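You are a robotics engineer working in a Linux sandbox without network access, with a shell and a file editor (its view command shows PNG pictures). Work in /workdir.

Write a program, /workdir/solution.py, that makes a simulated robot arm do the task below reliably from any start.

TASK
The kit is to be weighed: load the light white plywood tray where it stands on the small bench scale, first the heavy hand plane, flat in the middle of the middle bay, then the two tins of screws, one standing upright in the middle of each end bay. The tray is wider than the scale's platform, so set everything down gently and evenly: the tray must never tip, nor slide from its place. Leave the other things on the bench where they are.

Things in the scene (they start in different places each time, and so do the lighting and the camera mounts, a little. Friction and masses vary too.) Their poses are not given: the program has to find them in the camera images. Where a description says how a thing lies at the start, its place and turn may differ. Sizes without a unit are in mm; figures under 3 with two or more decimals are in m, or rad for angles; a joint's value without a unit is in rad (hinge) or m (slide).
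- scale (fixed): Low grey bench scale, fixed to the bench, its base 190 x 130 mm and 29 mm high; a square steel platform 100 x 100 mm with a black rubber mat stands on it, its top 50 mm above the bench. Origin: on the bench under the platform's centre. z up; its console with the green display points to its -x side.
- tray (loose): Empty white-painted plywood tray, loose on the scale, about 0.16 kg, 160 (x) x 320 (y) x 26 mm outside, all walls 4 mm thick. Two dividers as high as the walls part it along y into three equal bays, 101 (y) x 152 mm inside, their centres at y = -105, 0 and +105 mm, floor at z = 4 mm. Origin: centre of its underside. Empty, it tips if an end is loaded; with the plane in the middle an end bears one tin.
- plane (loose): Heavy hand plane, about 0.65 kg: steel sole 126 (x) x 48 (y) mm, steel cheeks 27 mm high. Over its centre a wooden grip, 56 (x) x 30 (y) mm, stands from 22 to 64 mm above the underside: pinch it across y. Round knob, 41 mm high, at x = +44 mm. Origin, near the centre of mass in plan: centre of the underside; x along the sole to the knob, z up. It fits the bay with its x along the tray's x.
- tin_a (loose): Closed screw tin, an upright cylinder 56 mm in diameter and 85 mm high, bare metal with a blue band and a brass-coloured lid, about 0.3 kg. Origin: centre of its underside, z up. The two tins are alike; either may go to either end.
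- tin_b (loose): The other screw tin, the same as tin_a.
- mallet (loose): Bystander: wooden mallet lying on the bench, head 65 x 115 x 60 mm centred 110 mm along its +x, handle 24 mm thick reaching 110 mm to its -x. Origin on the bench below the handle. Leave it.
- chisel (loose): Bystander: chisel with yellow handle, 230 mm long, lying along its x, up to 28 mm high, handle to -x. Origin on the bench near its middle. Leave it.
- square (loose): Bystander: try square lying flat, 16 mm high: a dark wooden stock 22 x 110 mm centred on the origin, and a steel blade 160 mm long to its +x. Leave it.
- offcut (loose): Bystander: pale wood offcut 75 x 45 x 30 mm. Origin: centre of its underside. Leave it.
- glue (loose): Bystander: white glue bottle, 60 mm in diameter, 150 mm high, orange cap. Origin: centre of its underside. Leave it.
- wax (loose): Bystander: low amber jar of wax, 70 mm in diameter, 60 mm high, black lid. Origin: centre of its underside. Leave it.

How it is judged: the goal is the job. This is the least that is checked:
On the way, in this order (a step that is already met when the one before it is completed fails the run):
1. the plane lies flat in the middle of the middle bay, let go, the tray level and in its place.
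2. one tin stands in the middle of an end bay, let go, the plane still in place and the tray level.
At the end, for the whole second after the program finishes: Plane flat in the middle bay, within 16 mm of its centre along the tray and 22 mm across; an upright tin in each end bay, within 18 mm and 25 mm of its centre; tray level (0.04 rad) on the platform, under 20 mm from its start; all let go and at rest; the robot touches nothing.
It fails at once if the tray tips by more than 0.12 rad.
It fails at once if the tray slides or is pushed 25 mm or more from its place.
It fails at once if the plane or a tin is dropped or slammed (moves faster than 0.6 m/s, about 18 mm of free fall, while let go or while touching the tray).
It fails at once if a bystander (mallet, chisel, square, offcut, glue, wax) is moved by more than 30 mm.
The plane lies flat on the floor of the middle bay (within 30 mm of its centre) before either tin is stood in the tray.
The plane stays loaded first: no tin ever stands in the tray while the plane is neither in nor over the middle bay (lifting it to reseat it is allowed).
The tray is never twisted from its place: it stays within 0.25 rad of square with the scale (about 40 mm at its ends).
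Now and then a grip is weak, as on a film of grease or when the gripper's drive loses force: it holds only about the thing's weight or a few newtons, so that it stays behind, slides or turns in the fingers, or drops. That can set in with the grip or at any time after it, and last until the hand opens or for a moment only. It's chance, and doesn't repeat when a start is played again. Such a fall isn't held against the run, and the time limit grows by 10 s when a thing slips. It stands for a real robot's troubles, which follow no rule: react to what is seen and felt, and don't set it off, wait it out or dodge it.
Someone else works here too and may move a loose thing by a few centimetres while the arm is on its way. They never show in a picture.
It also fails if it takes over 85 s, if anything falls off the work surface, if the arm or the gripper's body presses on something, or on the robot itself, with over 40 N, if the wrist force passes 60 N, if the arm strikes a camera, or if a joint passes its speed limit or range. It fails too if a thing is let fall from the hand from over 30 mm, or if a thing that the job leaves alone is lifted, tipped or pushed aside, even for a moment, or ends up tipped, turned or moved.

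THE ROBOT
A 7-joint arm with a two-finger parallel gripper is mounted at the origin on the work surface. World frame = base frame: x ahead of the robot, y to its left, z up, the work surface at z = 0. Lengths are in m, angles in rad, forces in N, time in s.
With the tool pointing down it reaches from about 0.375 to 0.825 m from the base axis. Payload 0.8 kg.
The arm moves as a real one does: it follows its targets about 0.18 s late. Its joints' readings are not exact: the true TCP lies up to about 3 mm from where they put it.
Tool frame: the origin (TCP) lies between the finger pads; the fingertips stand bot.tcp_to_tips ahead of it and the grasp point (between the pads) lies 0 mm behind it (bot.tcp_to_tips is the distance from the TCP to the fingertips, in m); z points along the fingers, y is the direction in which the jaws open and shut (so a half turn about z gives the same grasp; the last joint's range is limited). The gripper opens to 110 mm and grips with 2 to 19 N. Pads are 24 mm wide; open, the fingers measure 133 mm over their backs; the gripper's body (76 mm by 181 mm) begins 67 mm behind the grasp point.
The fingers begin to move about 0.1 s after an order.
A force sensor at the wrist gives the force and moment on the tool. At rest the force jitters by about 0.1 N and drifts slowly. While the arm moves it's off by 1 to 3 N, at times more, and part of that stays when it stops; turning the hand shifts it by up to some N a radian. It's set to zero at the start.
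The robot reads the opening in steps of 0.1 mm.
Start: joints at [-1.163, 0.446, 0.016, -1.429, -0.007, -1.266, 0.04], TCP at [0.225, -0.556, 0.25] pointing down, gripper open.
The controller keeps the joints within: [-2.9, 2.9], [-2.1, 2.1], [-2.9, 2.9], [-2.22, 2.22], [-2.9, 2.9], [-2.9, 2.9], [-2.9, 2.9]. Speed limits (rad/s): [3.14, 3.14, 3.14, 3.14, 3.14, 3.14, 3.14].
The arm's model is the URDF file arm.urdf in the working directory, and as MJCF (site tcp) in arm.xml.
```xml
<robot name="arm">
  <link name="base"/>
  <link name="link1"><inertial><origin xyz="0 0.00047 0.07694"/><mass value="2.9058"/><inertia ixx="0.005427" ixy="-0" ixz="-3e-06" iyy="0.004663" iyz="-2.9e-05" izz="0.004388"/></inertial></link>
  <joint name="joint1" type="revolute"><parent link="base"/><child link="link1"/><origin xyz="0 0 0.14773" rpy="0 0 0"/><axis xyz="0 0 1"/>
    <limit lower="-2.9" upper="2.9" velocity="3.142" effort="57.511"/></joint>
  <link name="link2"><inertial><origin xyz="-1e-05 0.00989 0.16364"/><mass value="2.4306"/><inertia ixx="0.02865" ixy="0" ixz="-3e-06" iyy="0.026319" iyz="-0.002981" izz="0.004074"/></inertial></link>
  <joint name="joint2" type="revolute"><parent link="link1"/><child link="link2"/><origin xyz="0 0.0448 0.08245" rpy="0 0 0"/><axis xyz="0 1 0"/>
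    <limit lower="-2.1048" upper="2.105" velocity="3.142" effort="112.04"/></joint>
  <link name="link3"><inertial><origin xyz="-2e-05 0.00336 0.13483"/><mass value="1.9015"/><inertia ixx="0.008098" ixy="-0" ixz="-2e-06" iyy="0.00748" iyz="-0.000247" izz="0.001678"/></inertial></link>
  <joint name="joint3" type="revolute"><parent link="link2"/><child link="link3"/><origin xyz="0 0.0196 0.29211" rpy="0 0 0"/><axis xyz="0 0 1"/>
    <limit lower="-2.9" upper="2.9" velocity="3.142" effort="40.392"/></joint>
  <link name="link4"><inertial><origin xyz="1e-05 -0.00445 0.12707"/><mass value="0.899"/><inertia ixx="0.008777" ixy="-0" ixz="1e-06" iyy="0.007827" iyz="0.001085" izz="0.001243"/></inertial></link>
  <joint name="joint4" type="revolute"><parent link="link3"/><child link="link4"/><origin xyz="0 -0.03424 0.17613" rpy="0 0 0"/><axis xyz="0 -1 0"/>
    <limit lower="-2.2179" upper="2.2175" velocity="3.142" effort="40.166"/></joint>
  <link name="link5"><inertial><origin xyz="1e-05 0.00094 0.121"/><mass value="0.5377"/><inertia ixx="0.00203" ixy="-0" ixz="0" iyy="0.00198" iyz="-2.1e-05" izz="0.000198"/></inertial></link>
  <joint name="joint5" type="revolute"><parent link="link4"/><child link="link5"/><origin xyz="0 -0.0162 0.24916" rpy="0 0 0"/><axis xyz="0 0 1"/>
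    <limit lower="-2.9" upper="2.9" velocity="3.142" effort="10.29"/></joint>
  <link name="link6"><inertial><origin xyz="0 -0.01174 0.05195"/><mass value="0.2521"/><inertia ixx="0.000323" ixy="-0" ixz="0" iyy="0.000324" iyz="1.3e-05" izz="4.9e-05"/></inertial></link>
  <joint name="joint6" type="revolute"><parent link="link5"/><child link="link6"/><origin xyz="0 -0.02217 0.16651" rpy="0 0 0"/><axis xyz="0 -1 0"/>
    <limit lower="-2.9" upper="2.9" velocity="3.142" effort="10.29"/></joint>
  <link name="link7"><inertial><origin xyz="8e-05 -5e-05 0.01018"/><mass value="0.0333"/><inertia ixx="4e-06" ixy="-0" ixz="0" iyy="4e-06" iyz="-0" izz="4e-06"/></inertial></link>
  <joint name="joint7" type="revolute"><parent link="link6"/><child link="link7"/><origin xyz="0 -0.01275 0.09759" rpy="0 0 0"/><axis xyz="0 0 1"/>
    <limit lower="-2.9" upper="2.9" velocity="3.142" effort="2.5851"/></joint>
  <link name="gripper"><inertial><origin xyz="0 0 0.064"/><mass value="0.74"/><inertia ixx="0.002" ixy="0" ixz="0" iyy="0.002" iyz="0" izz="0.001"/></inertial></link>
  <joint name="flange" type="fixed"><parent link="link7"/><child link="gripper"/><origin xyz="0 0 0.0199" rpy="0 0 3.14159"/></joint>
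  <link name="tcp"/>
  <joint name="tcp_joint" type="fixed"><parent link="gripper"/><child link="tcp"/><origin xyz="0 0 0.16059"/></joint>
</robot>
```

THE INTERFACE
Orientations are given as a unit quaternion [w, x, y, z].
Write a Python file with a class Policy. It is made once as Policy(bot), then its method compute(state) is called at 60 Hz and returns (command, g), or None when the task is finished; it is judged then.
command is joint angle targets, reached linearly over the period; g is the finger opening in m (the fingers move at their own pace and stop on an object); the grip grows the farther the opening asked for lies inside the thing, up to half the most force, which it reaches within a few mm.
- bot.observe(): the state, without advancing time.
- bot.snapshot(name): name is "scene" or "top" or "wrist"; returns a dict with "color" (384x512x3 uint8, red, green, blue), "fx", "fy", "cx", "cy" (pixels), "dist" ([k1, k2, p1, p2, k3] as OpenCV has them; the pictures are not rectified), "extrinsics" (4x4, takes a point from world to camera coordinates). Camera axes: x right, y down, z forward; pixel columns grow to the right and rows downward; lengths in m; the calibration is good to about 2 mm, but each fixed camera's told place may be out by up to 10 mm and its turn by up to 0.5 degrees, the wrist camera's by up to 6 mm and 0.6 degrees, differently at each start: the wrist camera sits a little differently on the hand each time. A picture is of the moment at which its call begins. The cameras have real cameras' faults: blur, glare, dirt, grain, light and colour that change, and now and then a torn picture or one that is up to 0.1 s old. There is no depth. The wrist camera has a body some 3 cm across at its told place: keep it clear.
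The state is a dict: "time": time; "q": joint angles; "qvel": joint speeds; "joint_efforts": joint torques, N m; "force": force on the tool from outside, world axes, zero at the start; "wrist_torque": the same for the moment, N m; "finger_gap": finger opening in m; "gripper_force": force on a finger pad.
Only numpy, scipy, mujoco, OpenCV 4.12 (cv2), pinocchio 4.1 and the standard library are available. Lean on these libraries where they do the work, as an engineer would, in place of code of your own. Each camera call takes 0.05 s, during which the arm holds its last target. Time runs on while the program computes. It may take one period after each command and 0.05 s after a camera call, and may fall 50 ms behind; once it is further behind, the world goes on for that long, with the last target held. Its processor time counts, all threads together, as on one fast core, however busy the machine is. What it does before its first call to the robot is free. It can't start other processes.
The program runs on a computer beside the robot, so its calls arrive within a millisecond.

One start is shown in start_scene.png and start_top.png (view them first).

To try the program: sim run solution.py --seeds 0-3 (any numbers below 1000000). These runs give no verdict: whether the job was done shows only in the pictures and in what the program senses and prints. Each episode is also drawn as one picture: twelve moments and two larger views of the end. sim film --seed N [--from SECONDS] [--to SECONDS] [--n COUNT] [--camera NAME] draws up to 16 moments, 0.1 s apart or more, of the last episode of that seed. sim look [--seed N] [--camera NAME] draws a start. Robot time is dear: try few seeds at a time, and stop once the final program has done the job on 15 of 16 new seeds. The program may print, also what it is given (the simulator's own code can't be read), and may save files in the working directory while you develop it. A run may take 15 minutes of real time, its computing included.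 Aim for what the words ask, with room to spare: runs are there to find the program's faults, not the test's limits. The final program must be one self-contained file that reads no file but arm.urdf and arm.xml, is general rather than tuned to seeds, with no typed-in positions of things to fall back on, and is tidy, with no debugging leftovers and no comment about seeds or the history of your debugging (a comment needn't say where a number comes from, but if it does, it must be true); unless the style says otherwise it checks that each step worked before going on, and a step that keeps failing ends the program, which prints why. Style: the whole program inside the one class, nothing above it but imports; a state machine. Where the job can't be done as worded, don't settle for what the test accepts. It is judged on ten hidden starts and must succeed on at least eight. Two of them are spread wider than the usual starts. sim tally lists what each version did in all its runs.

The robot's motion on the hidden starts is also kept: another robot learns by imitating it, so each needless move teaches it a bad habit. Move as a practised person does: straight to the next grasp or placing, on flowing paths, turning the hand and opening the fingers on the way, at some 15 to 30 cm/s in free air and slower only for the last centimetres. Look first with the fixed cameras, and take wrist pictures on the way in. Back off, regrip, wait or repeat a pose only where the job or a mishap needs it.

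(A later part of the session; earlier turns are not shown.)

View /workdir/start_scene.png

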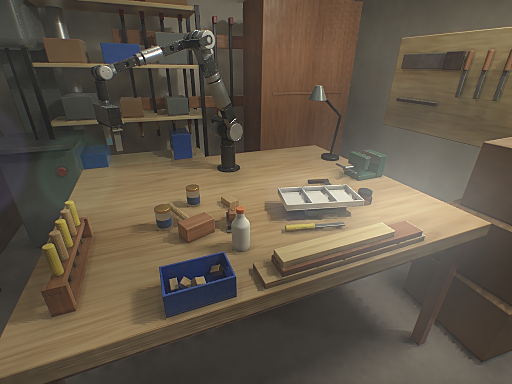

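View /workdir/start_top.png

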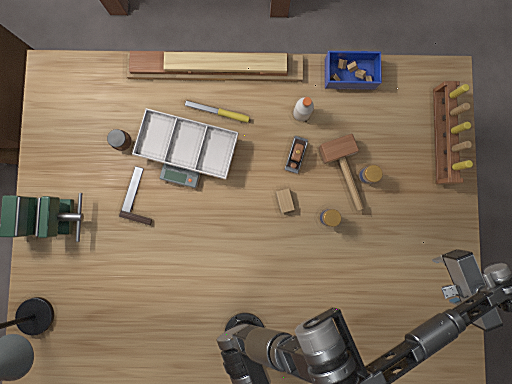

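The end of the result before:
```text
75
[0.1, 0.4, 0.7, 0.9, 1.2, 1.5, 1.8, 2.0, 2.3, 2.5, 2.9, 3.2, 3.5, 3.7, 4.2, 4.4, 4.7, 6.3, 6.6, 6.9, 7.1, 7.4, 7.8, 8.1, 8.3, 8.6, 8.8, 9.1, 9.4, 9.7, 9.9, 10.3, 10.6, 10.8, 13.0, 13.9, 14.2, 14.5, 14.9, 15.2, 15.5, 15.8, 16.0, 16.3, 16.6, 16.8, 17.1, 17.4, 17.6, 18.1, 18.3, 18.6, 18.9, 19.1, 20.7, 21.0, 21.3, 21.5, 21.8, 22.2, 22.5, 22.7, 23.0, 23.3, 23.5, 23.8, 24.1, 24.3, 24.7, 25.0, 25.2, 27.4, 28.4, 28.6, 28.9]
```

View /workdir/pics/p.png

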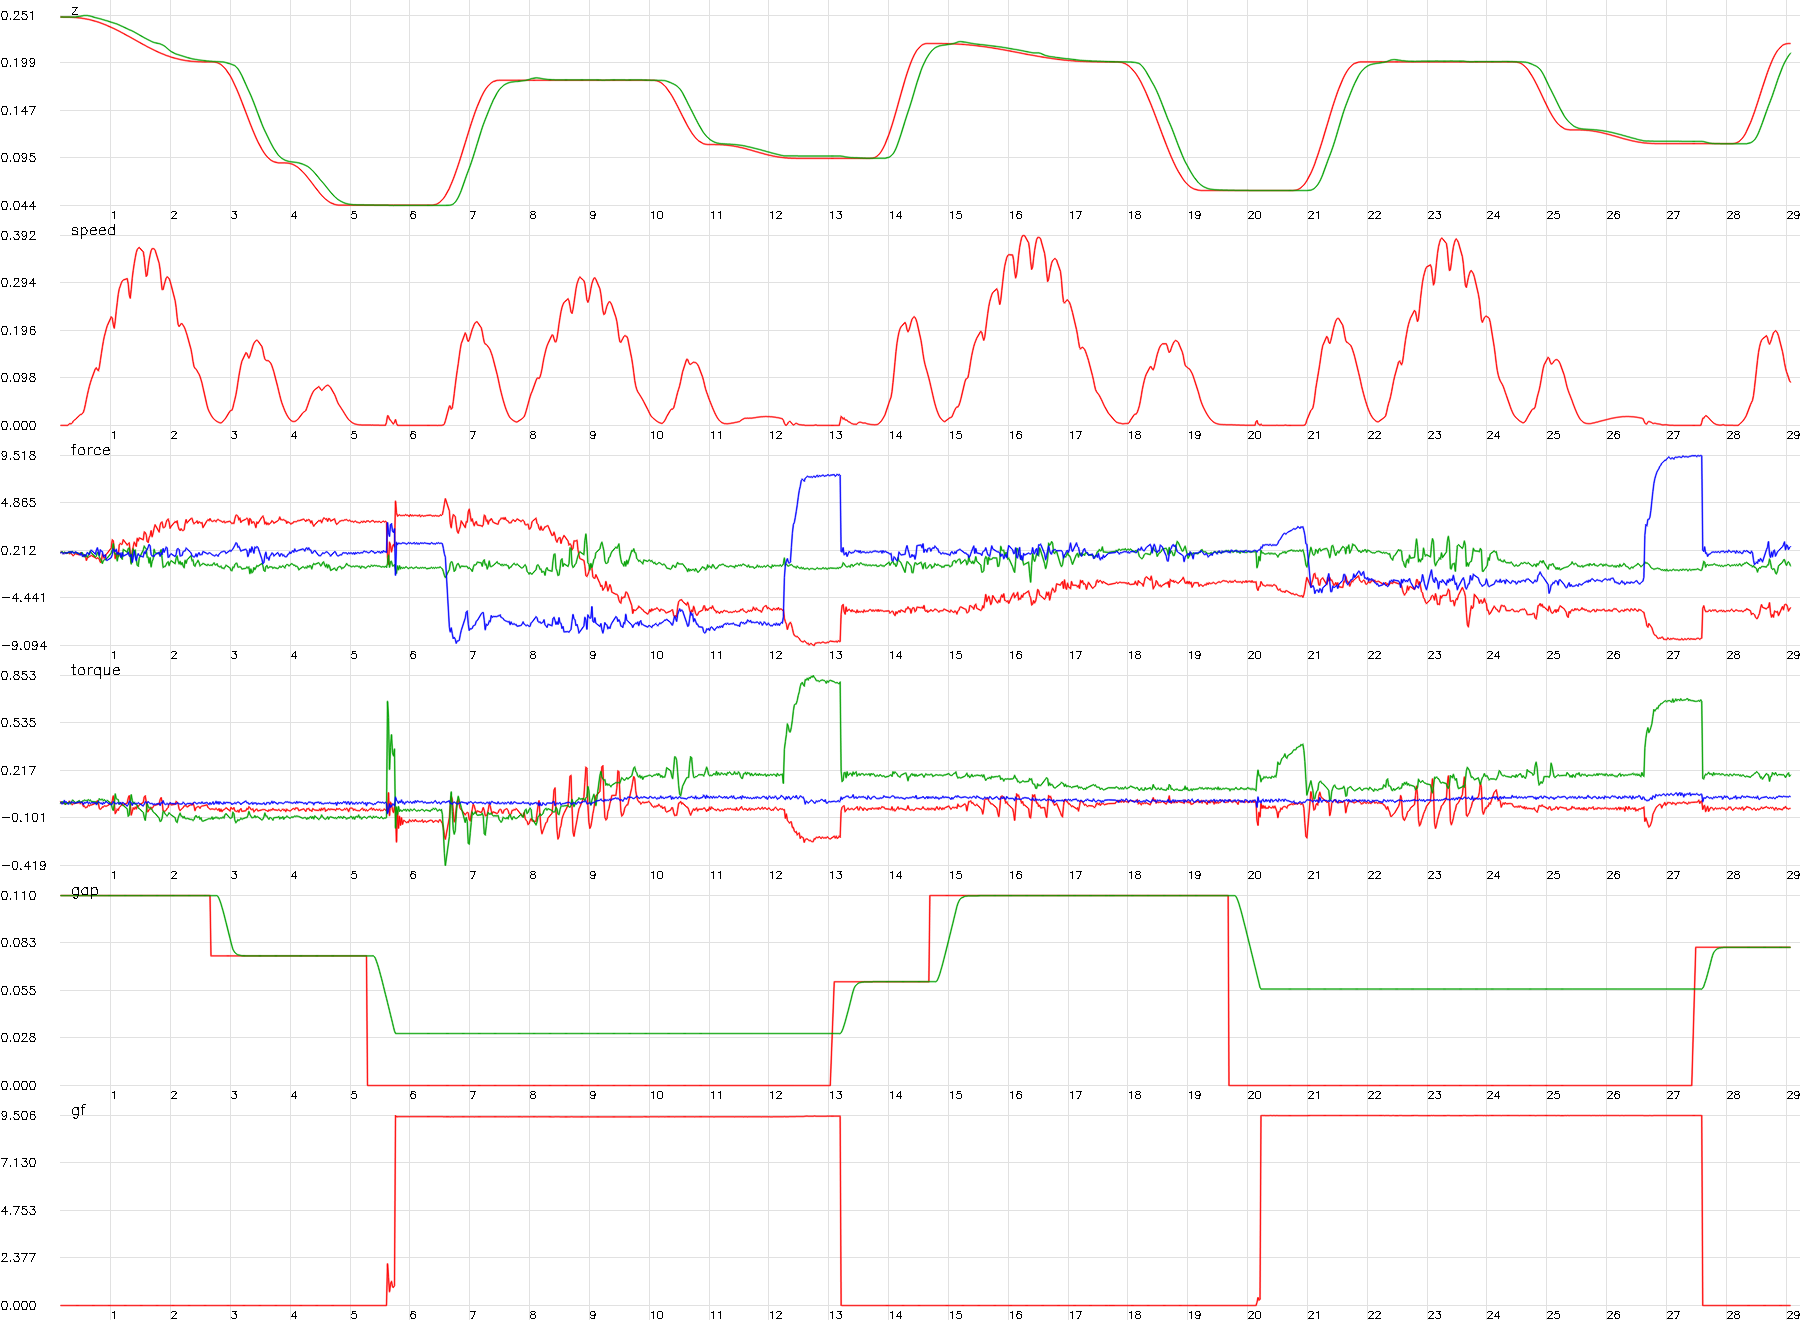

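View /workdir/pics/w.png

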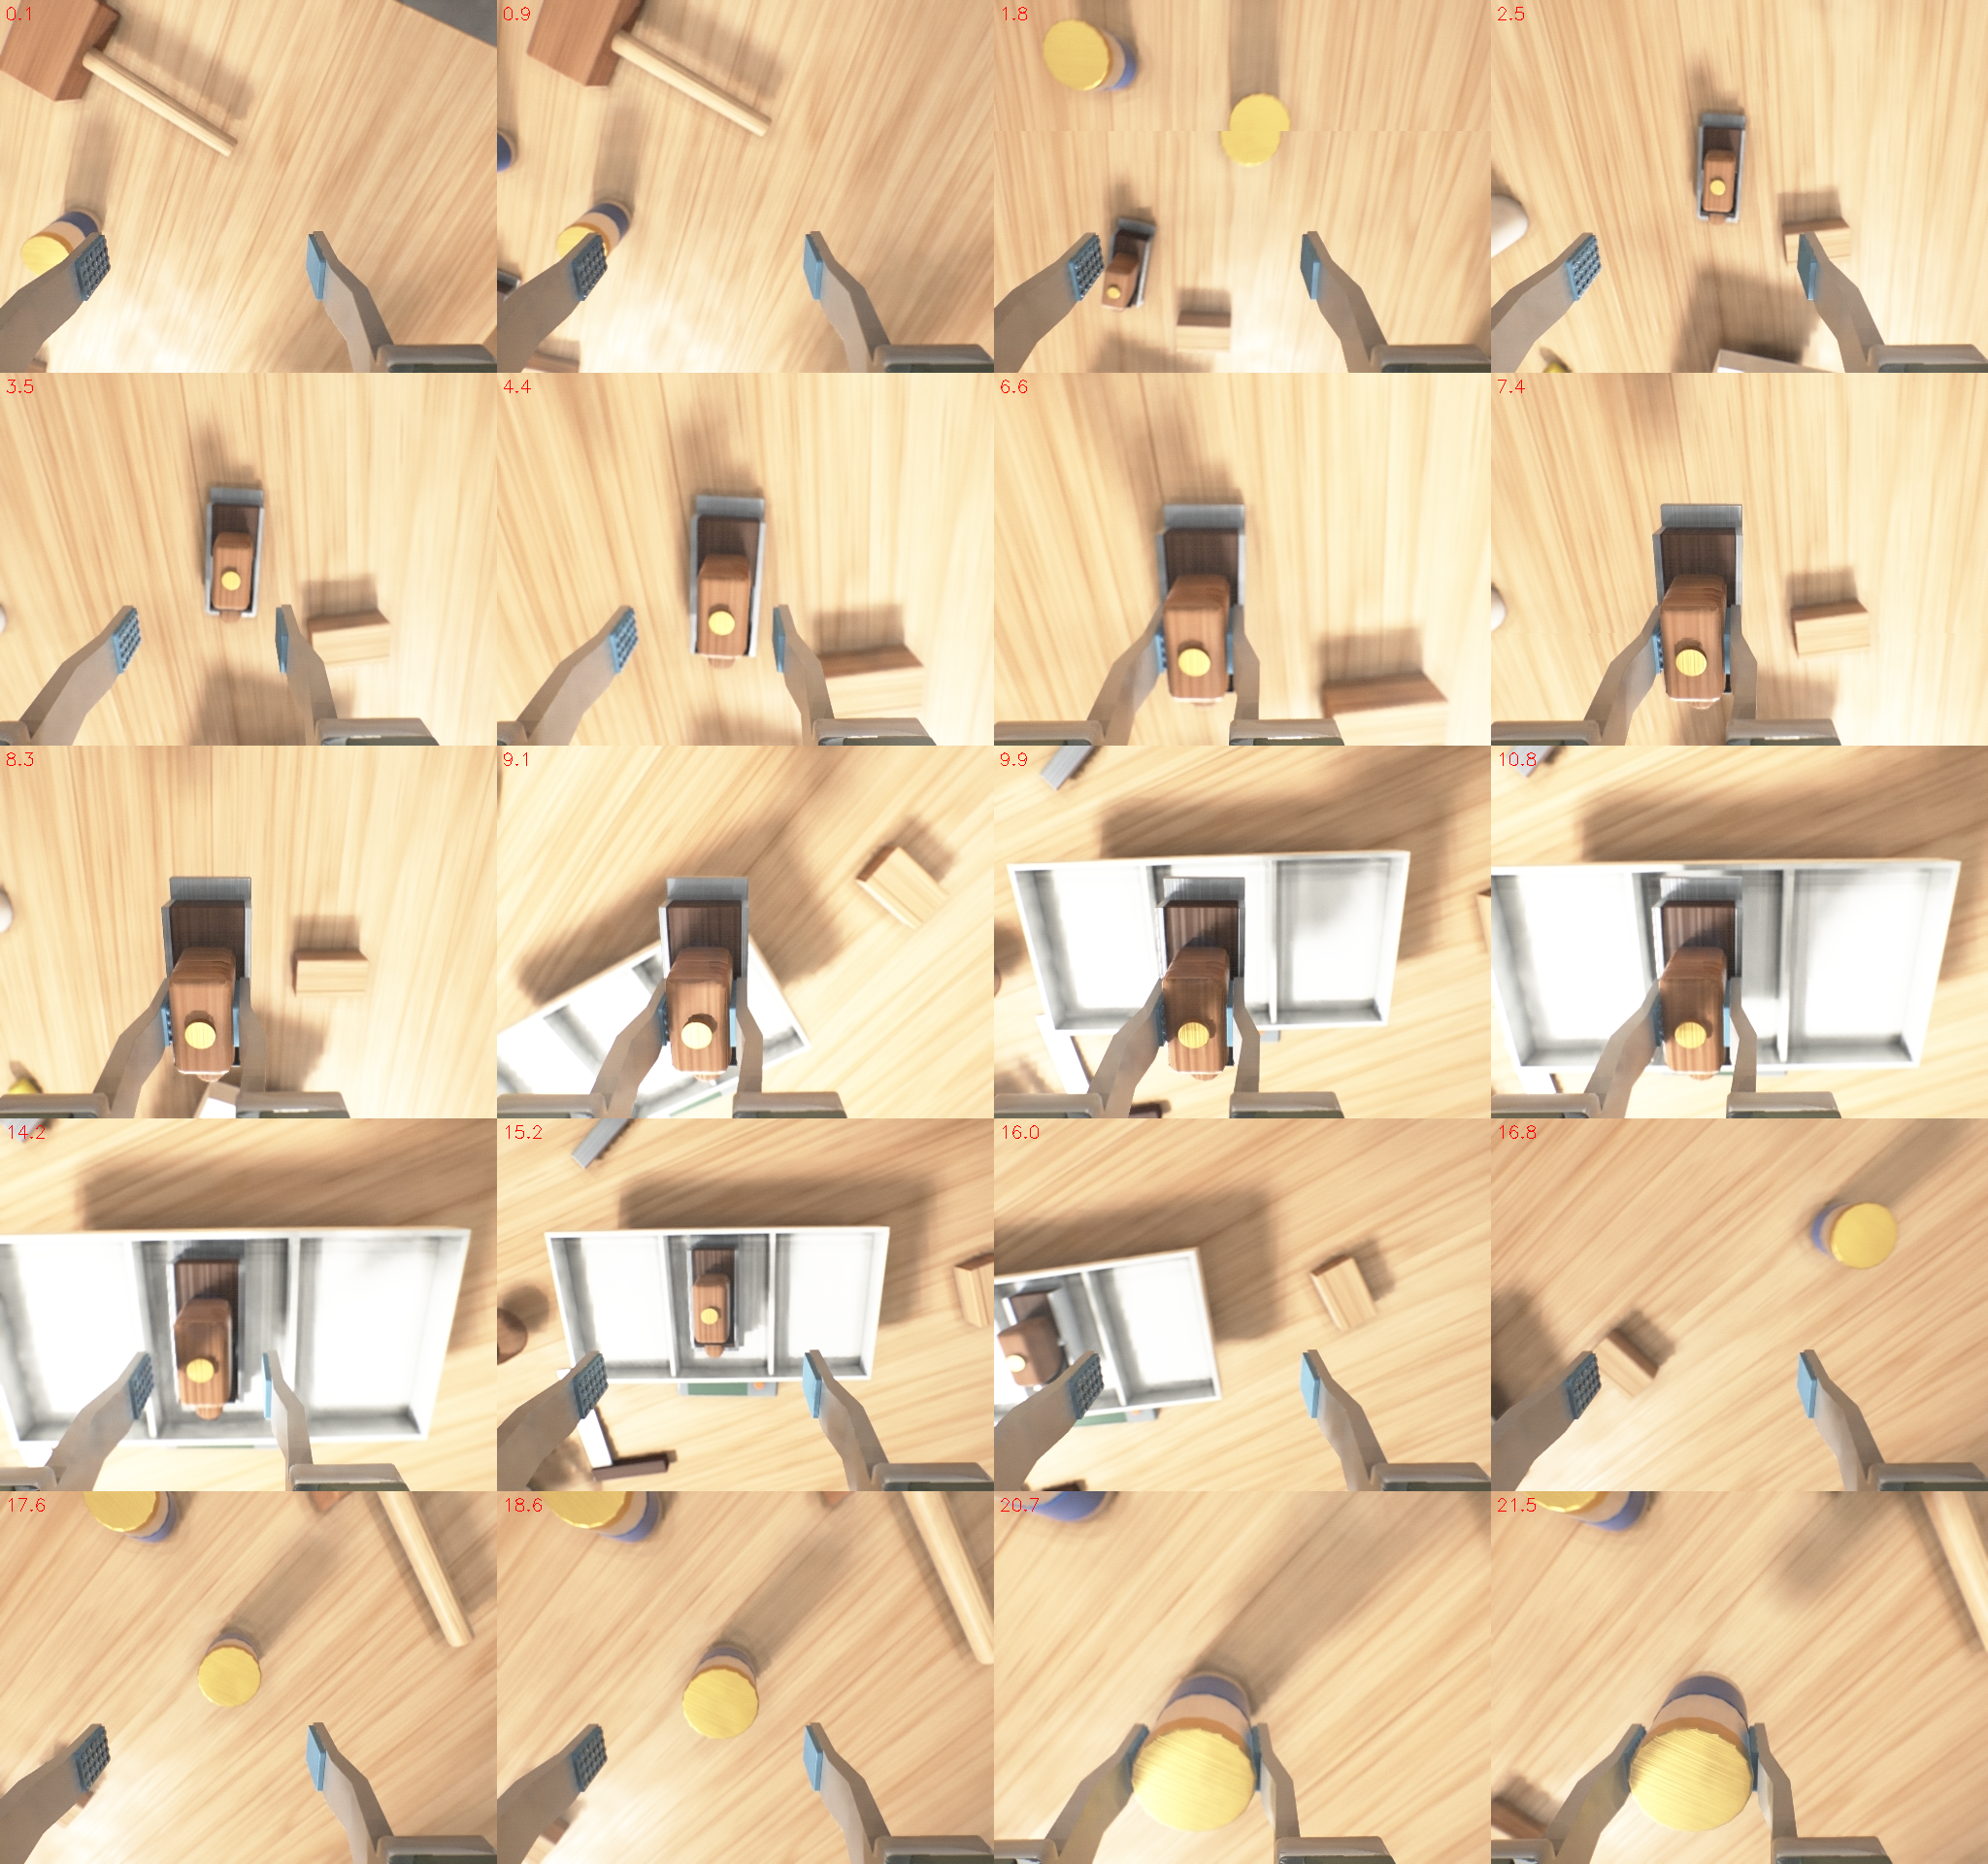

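```bash
cd /workdir; cat > dev/b.py <<'E'
import pickle,numpy as np,cv2,sys
L,P=pickle.load(open('data/probe.pkl','rb'))
W=[p for p in P if p['name']=='wrist']
def at(t): return min(W,key=lambda p:abs(p['st']['time']-t))['color']
cr=lambda t,x,y,s=160:cv2.resize(at(t)[y:y+s,x:x+s],(600,600),interpolation=cv2.INTER_CUBIC)
ims=[cr(2.0,80,140),cr(2.9,150,100),cr(4.7,110,110,240),cr(28.9,40,100,220),cr(1.8,20,0),cr(0.1,0,190)]
cv2.imwrite('pics/w.png',np.vstack([np.hstack(ims[r*3:r*3+3]) for r in range(2)])[...,::-1])
ims=[]
for i in range(12):
    D=pickle.load(open(f'data/s{i}.pkl','rb')); ims.append(D['wrist']['color'])
cv2.imwrite('pics/w2.png',np.vstack([np.hstack(ims[r*4:r*4+4]) for r in range(3)])[...,::-1])
E
python dev/b.py
```

View /workdir/pics/w.png

View /workdir/pics/w2.png

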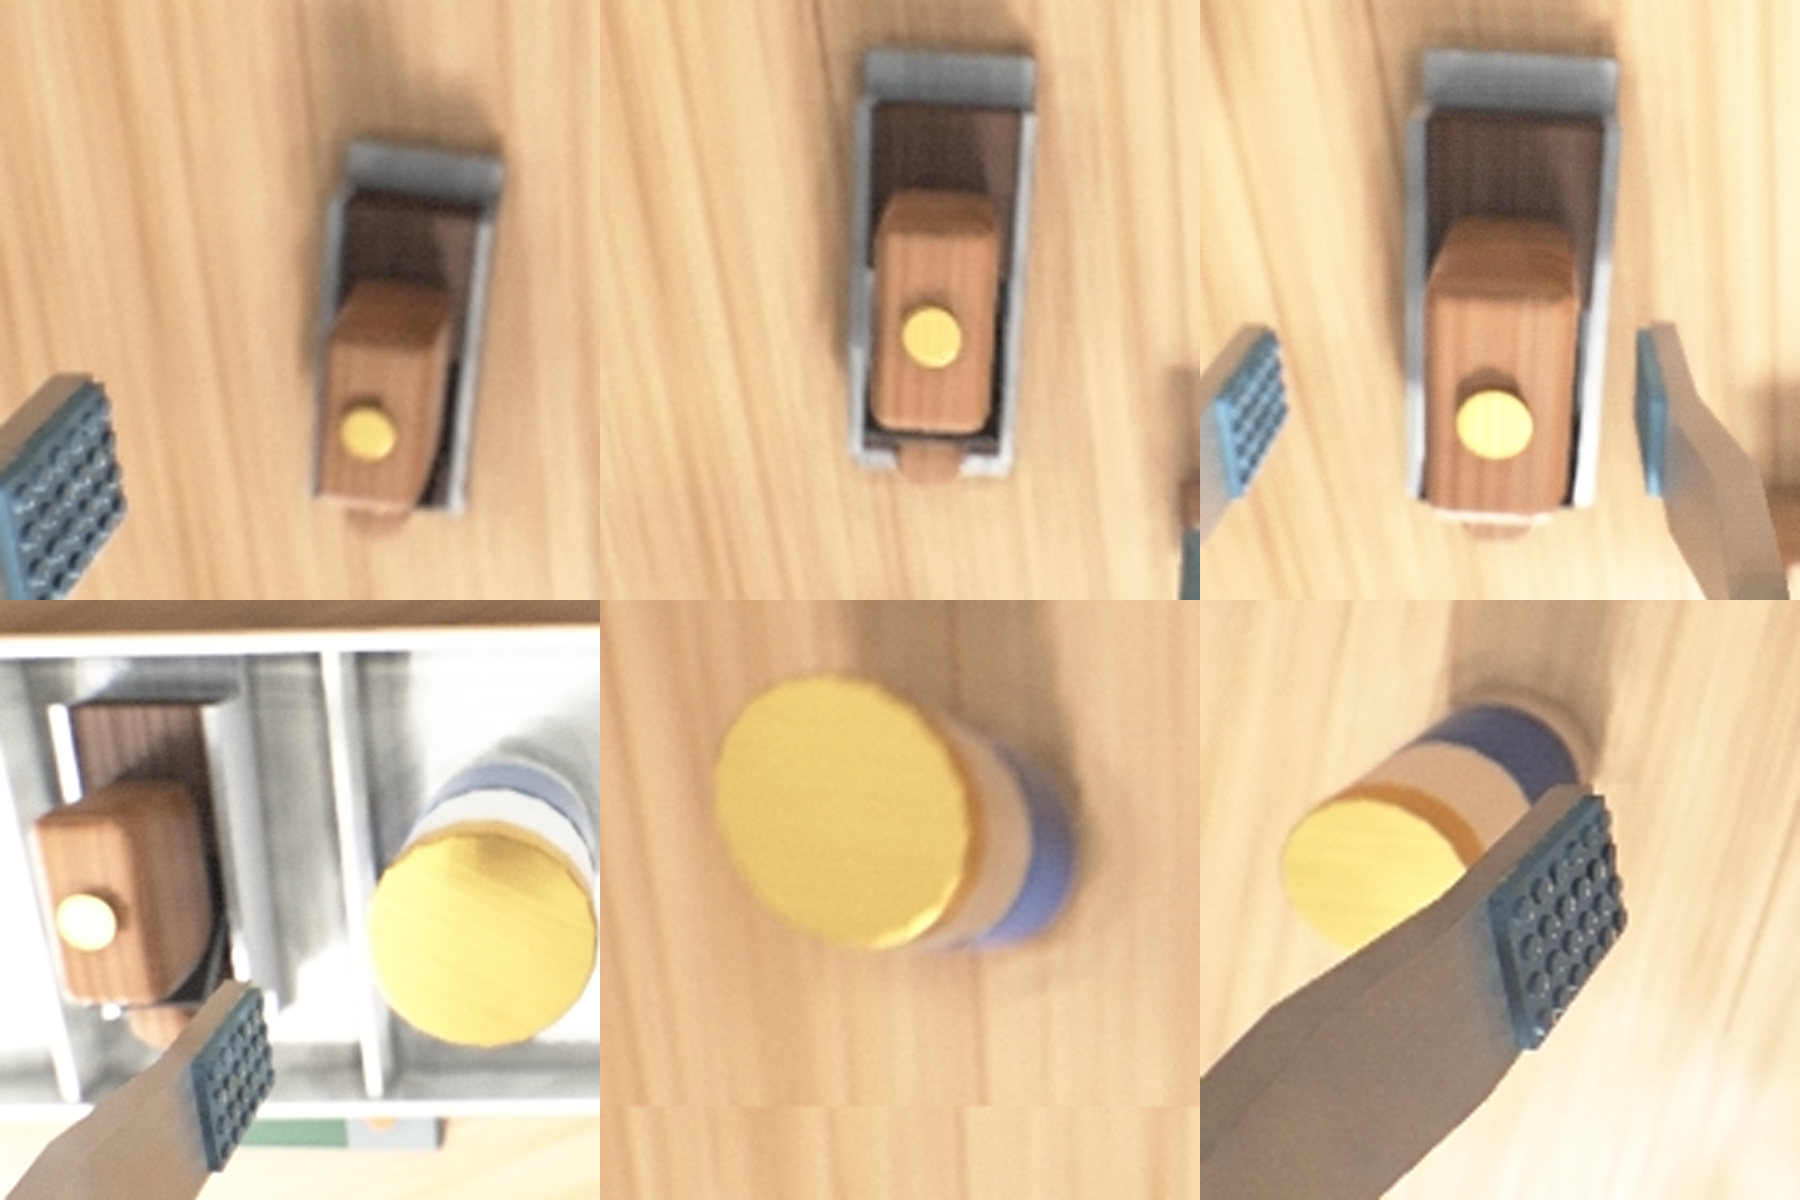

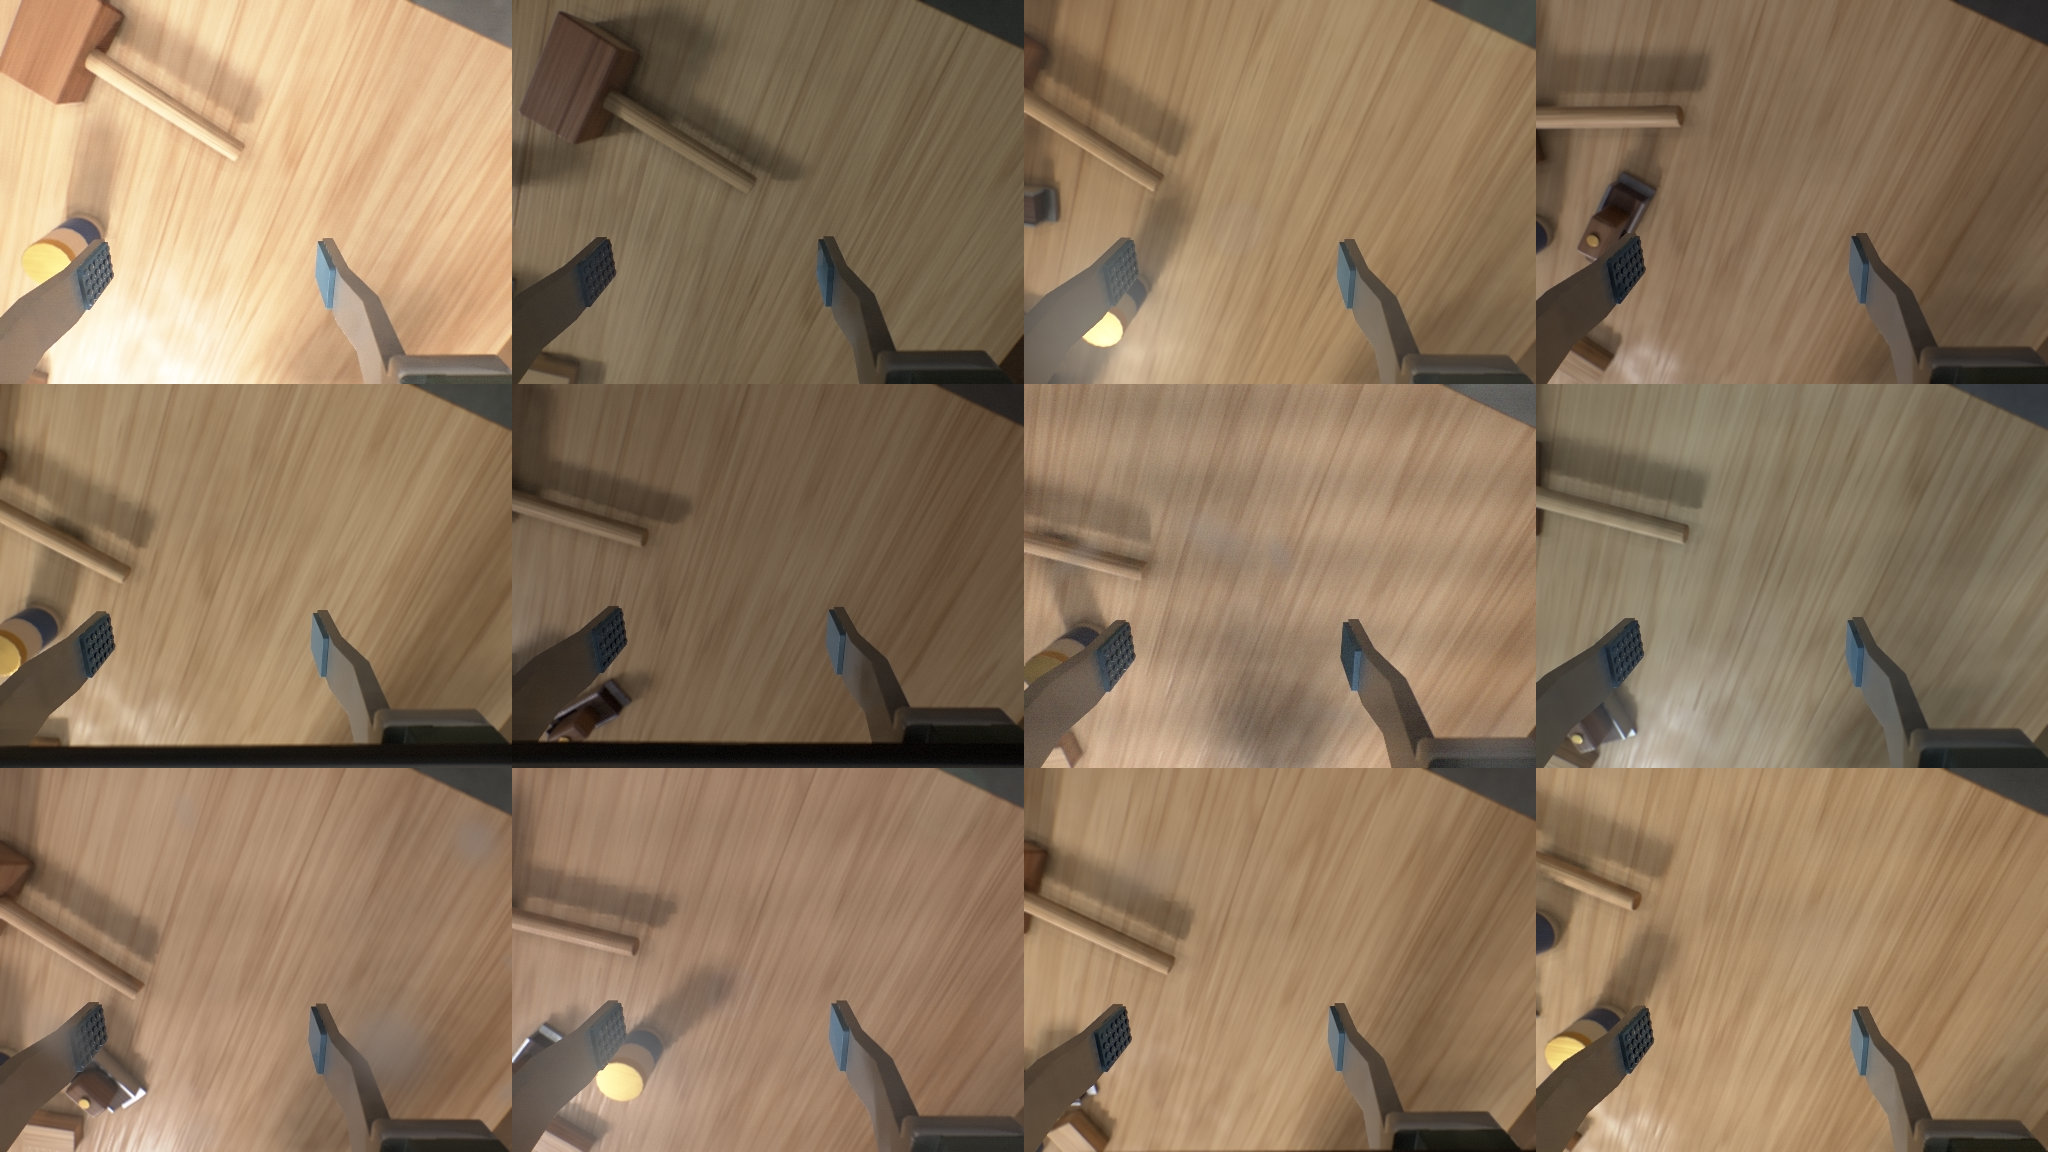

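```bash
cd /workdir; cat > dev/c.py <<'E'
import pickle,numpy as np,cv2,time
cv2.setNumThreads(1)
L,P=pickle.load(open('data/probe.pkl','rb'))
W=[p for p in P if p['name']=='wrist']
def at(t): return min(W,key=lambda p:abs(p['st']['time']-t))['color']
S=[pickle.load(open(f'data/s{i}.pkl','rb')) for i in range(12)]
def feat(im):
    f=np.log(cv2.GaussianBlur(im.astype(np.float32),(0,0),0.8)+12)
    f=cv2.transform(f,np.array([[1/3,1/3,1/3],[-.5,-.5,1],[1,-1,0]],np.float32))
    s=cv2.resize(f,(64,48),interpolation=cv2.INTER_AREA)
    from scipy.ndimage import median_filter
    b=median_filter(s,(17,17,1),mode='reflect')
    r=f-cv2.resize(b,(512,384))
    gx=cv2.Sobel(f,-1,1,0,scale=1/8);gy=cv2.Sobel(f,-1,0,1,scale=1/8);w=np.array([1,4,4],np.float32)
    g=((gx*gx+gy*gy)@w)
    return r,g/(g+0.06**2)
rows=[]
z=lambda a:cv2.resize(a,(384,288),interpolation=cv2.INTER_CUBIC)
for im,sl in [(S[i]['top']['color'],np.s_[70:265,130:390]) for i in (0,6,9,11)]+[(S[i]['scene']['color'],np.s_[130:310,130:370]) for i in (0,7)]+[(at(9.9),np.s_[:,:]),(S[3]['wrist']['color'],np.s_[:,:])]:
    r,e=feat(im)
    G=lambda a:z(np.repeat(np.clip(a[sl],0,255).astype(np.uint8)[...,None],3,2))
    rows.append(np.hstack([z(im[sl]),G(128+r[...,0]*128),G(128+r[...,1]*200),G(128+r[...,2]*400),G(e*255)]))
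cv2.imwrite('pics/w.png',np.vstack(rows)[...,::-1])
E
python dev/c.py; MUJOCO_GL=egl python -c "
import mujoco
m=mujoco.MjModel.from_xml_path('arm.xml');r=mujoco.Renderer(m);print('ok')" 2>&1 | tail -1; python -c "import mujoco;print(mujoco.__version__);print(mujoco.mj_multiRay.__doc__)"
```

View /workdir/pics/w.png

```text
AttributeError: 'NoneType' object has no attribute 'eglQueryString'
3.10.0
mj_multiRay(m: mujoco._structs.MjModel, d: mujoco._structs.MjData, pnt: typing.Annotated[numpy.typing.NDArray[numpy.float64], "[3, 1]"], vec: typing.Annotated[numpy.typing.NDArray[numpy.float64], "[m, 1]"], geomgroup: typing.Annotated[numpy.typing.NDArray[numpy.uint8], "[6, 1]"] | None, flg_static: bool, bodyexclude: typing.SupportsInt | typing.SupportsIndex, geomid: typing.Annotated[numpy.typing.NDArray[numpy.int32], "[m, 1]", "flags.writeable"], dist: typing.Annotated[numpy.typing.NDArray[numpy.float64], "[m, 1]", "flags.writeable"], normal: typing.Annotated[numpy.typing.NDArray[numpy.float64], "[m, 1]", "flags.writeable"] | None, nray: typing.SupportsInt | typing.SupportsIndex, cutoff: typing.SupportsFloat | typing.SupportsIndex) -> None

Intersect multiple rays emanating from a single point, compute normals if given. Similar semantics to mj_ray, but vec, normal and dist are arrays. Geoms further than cutoff are ignored.
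```

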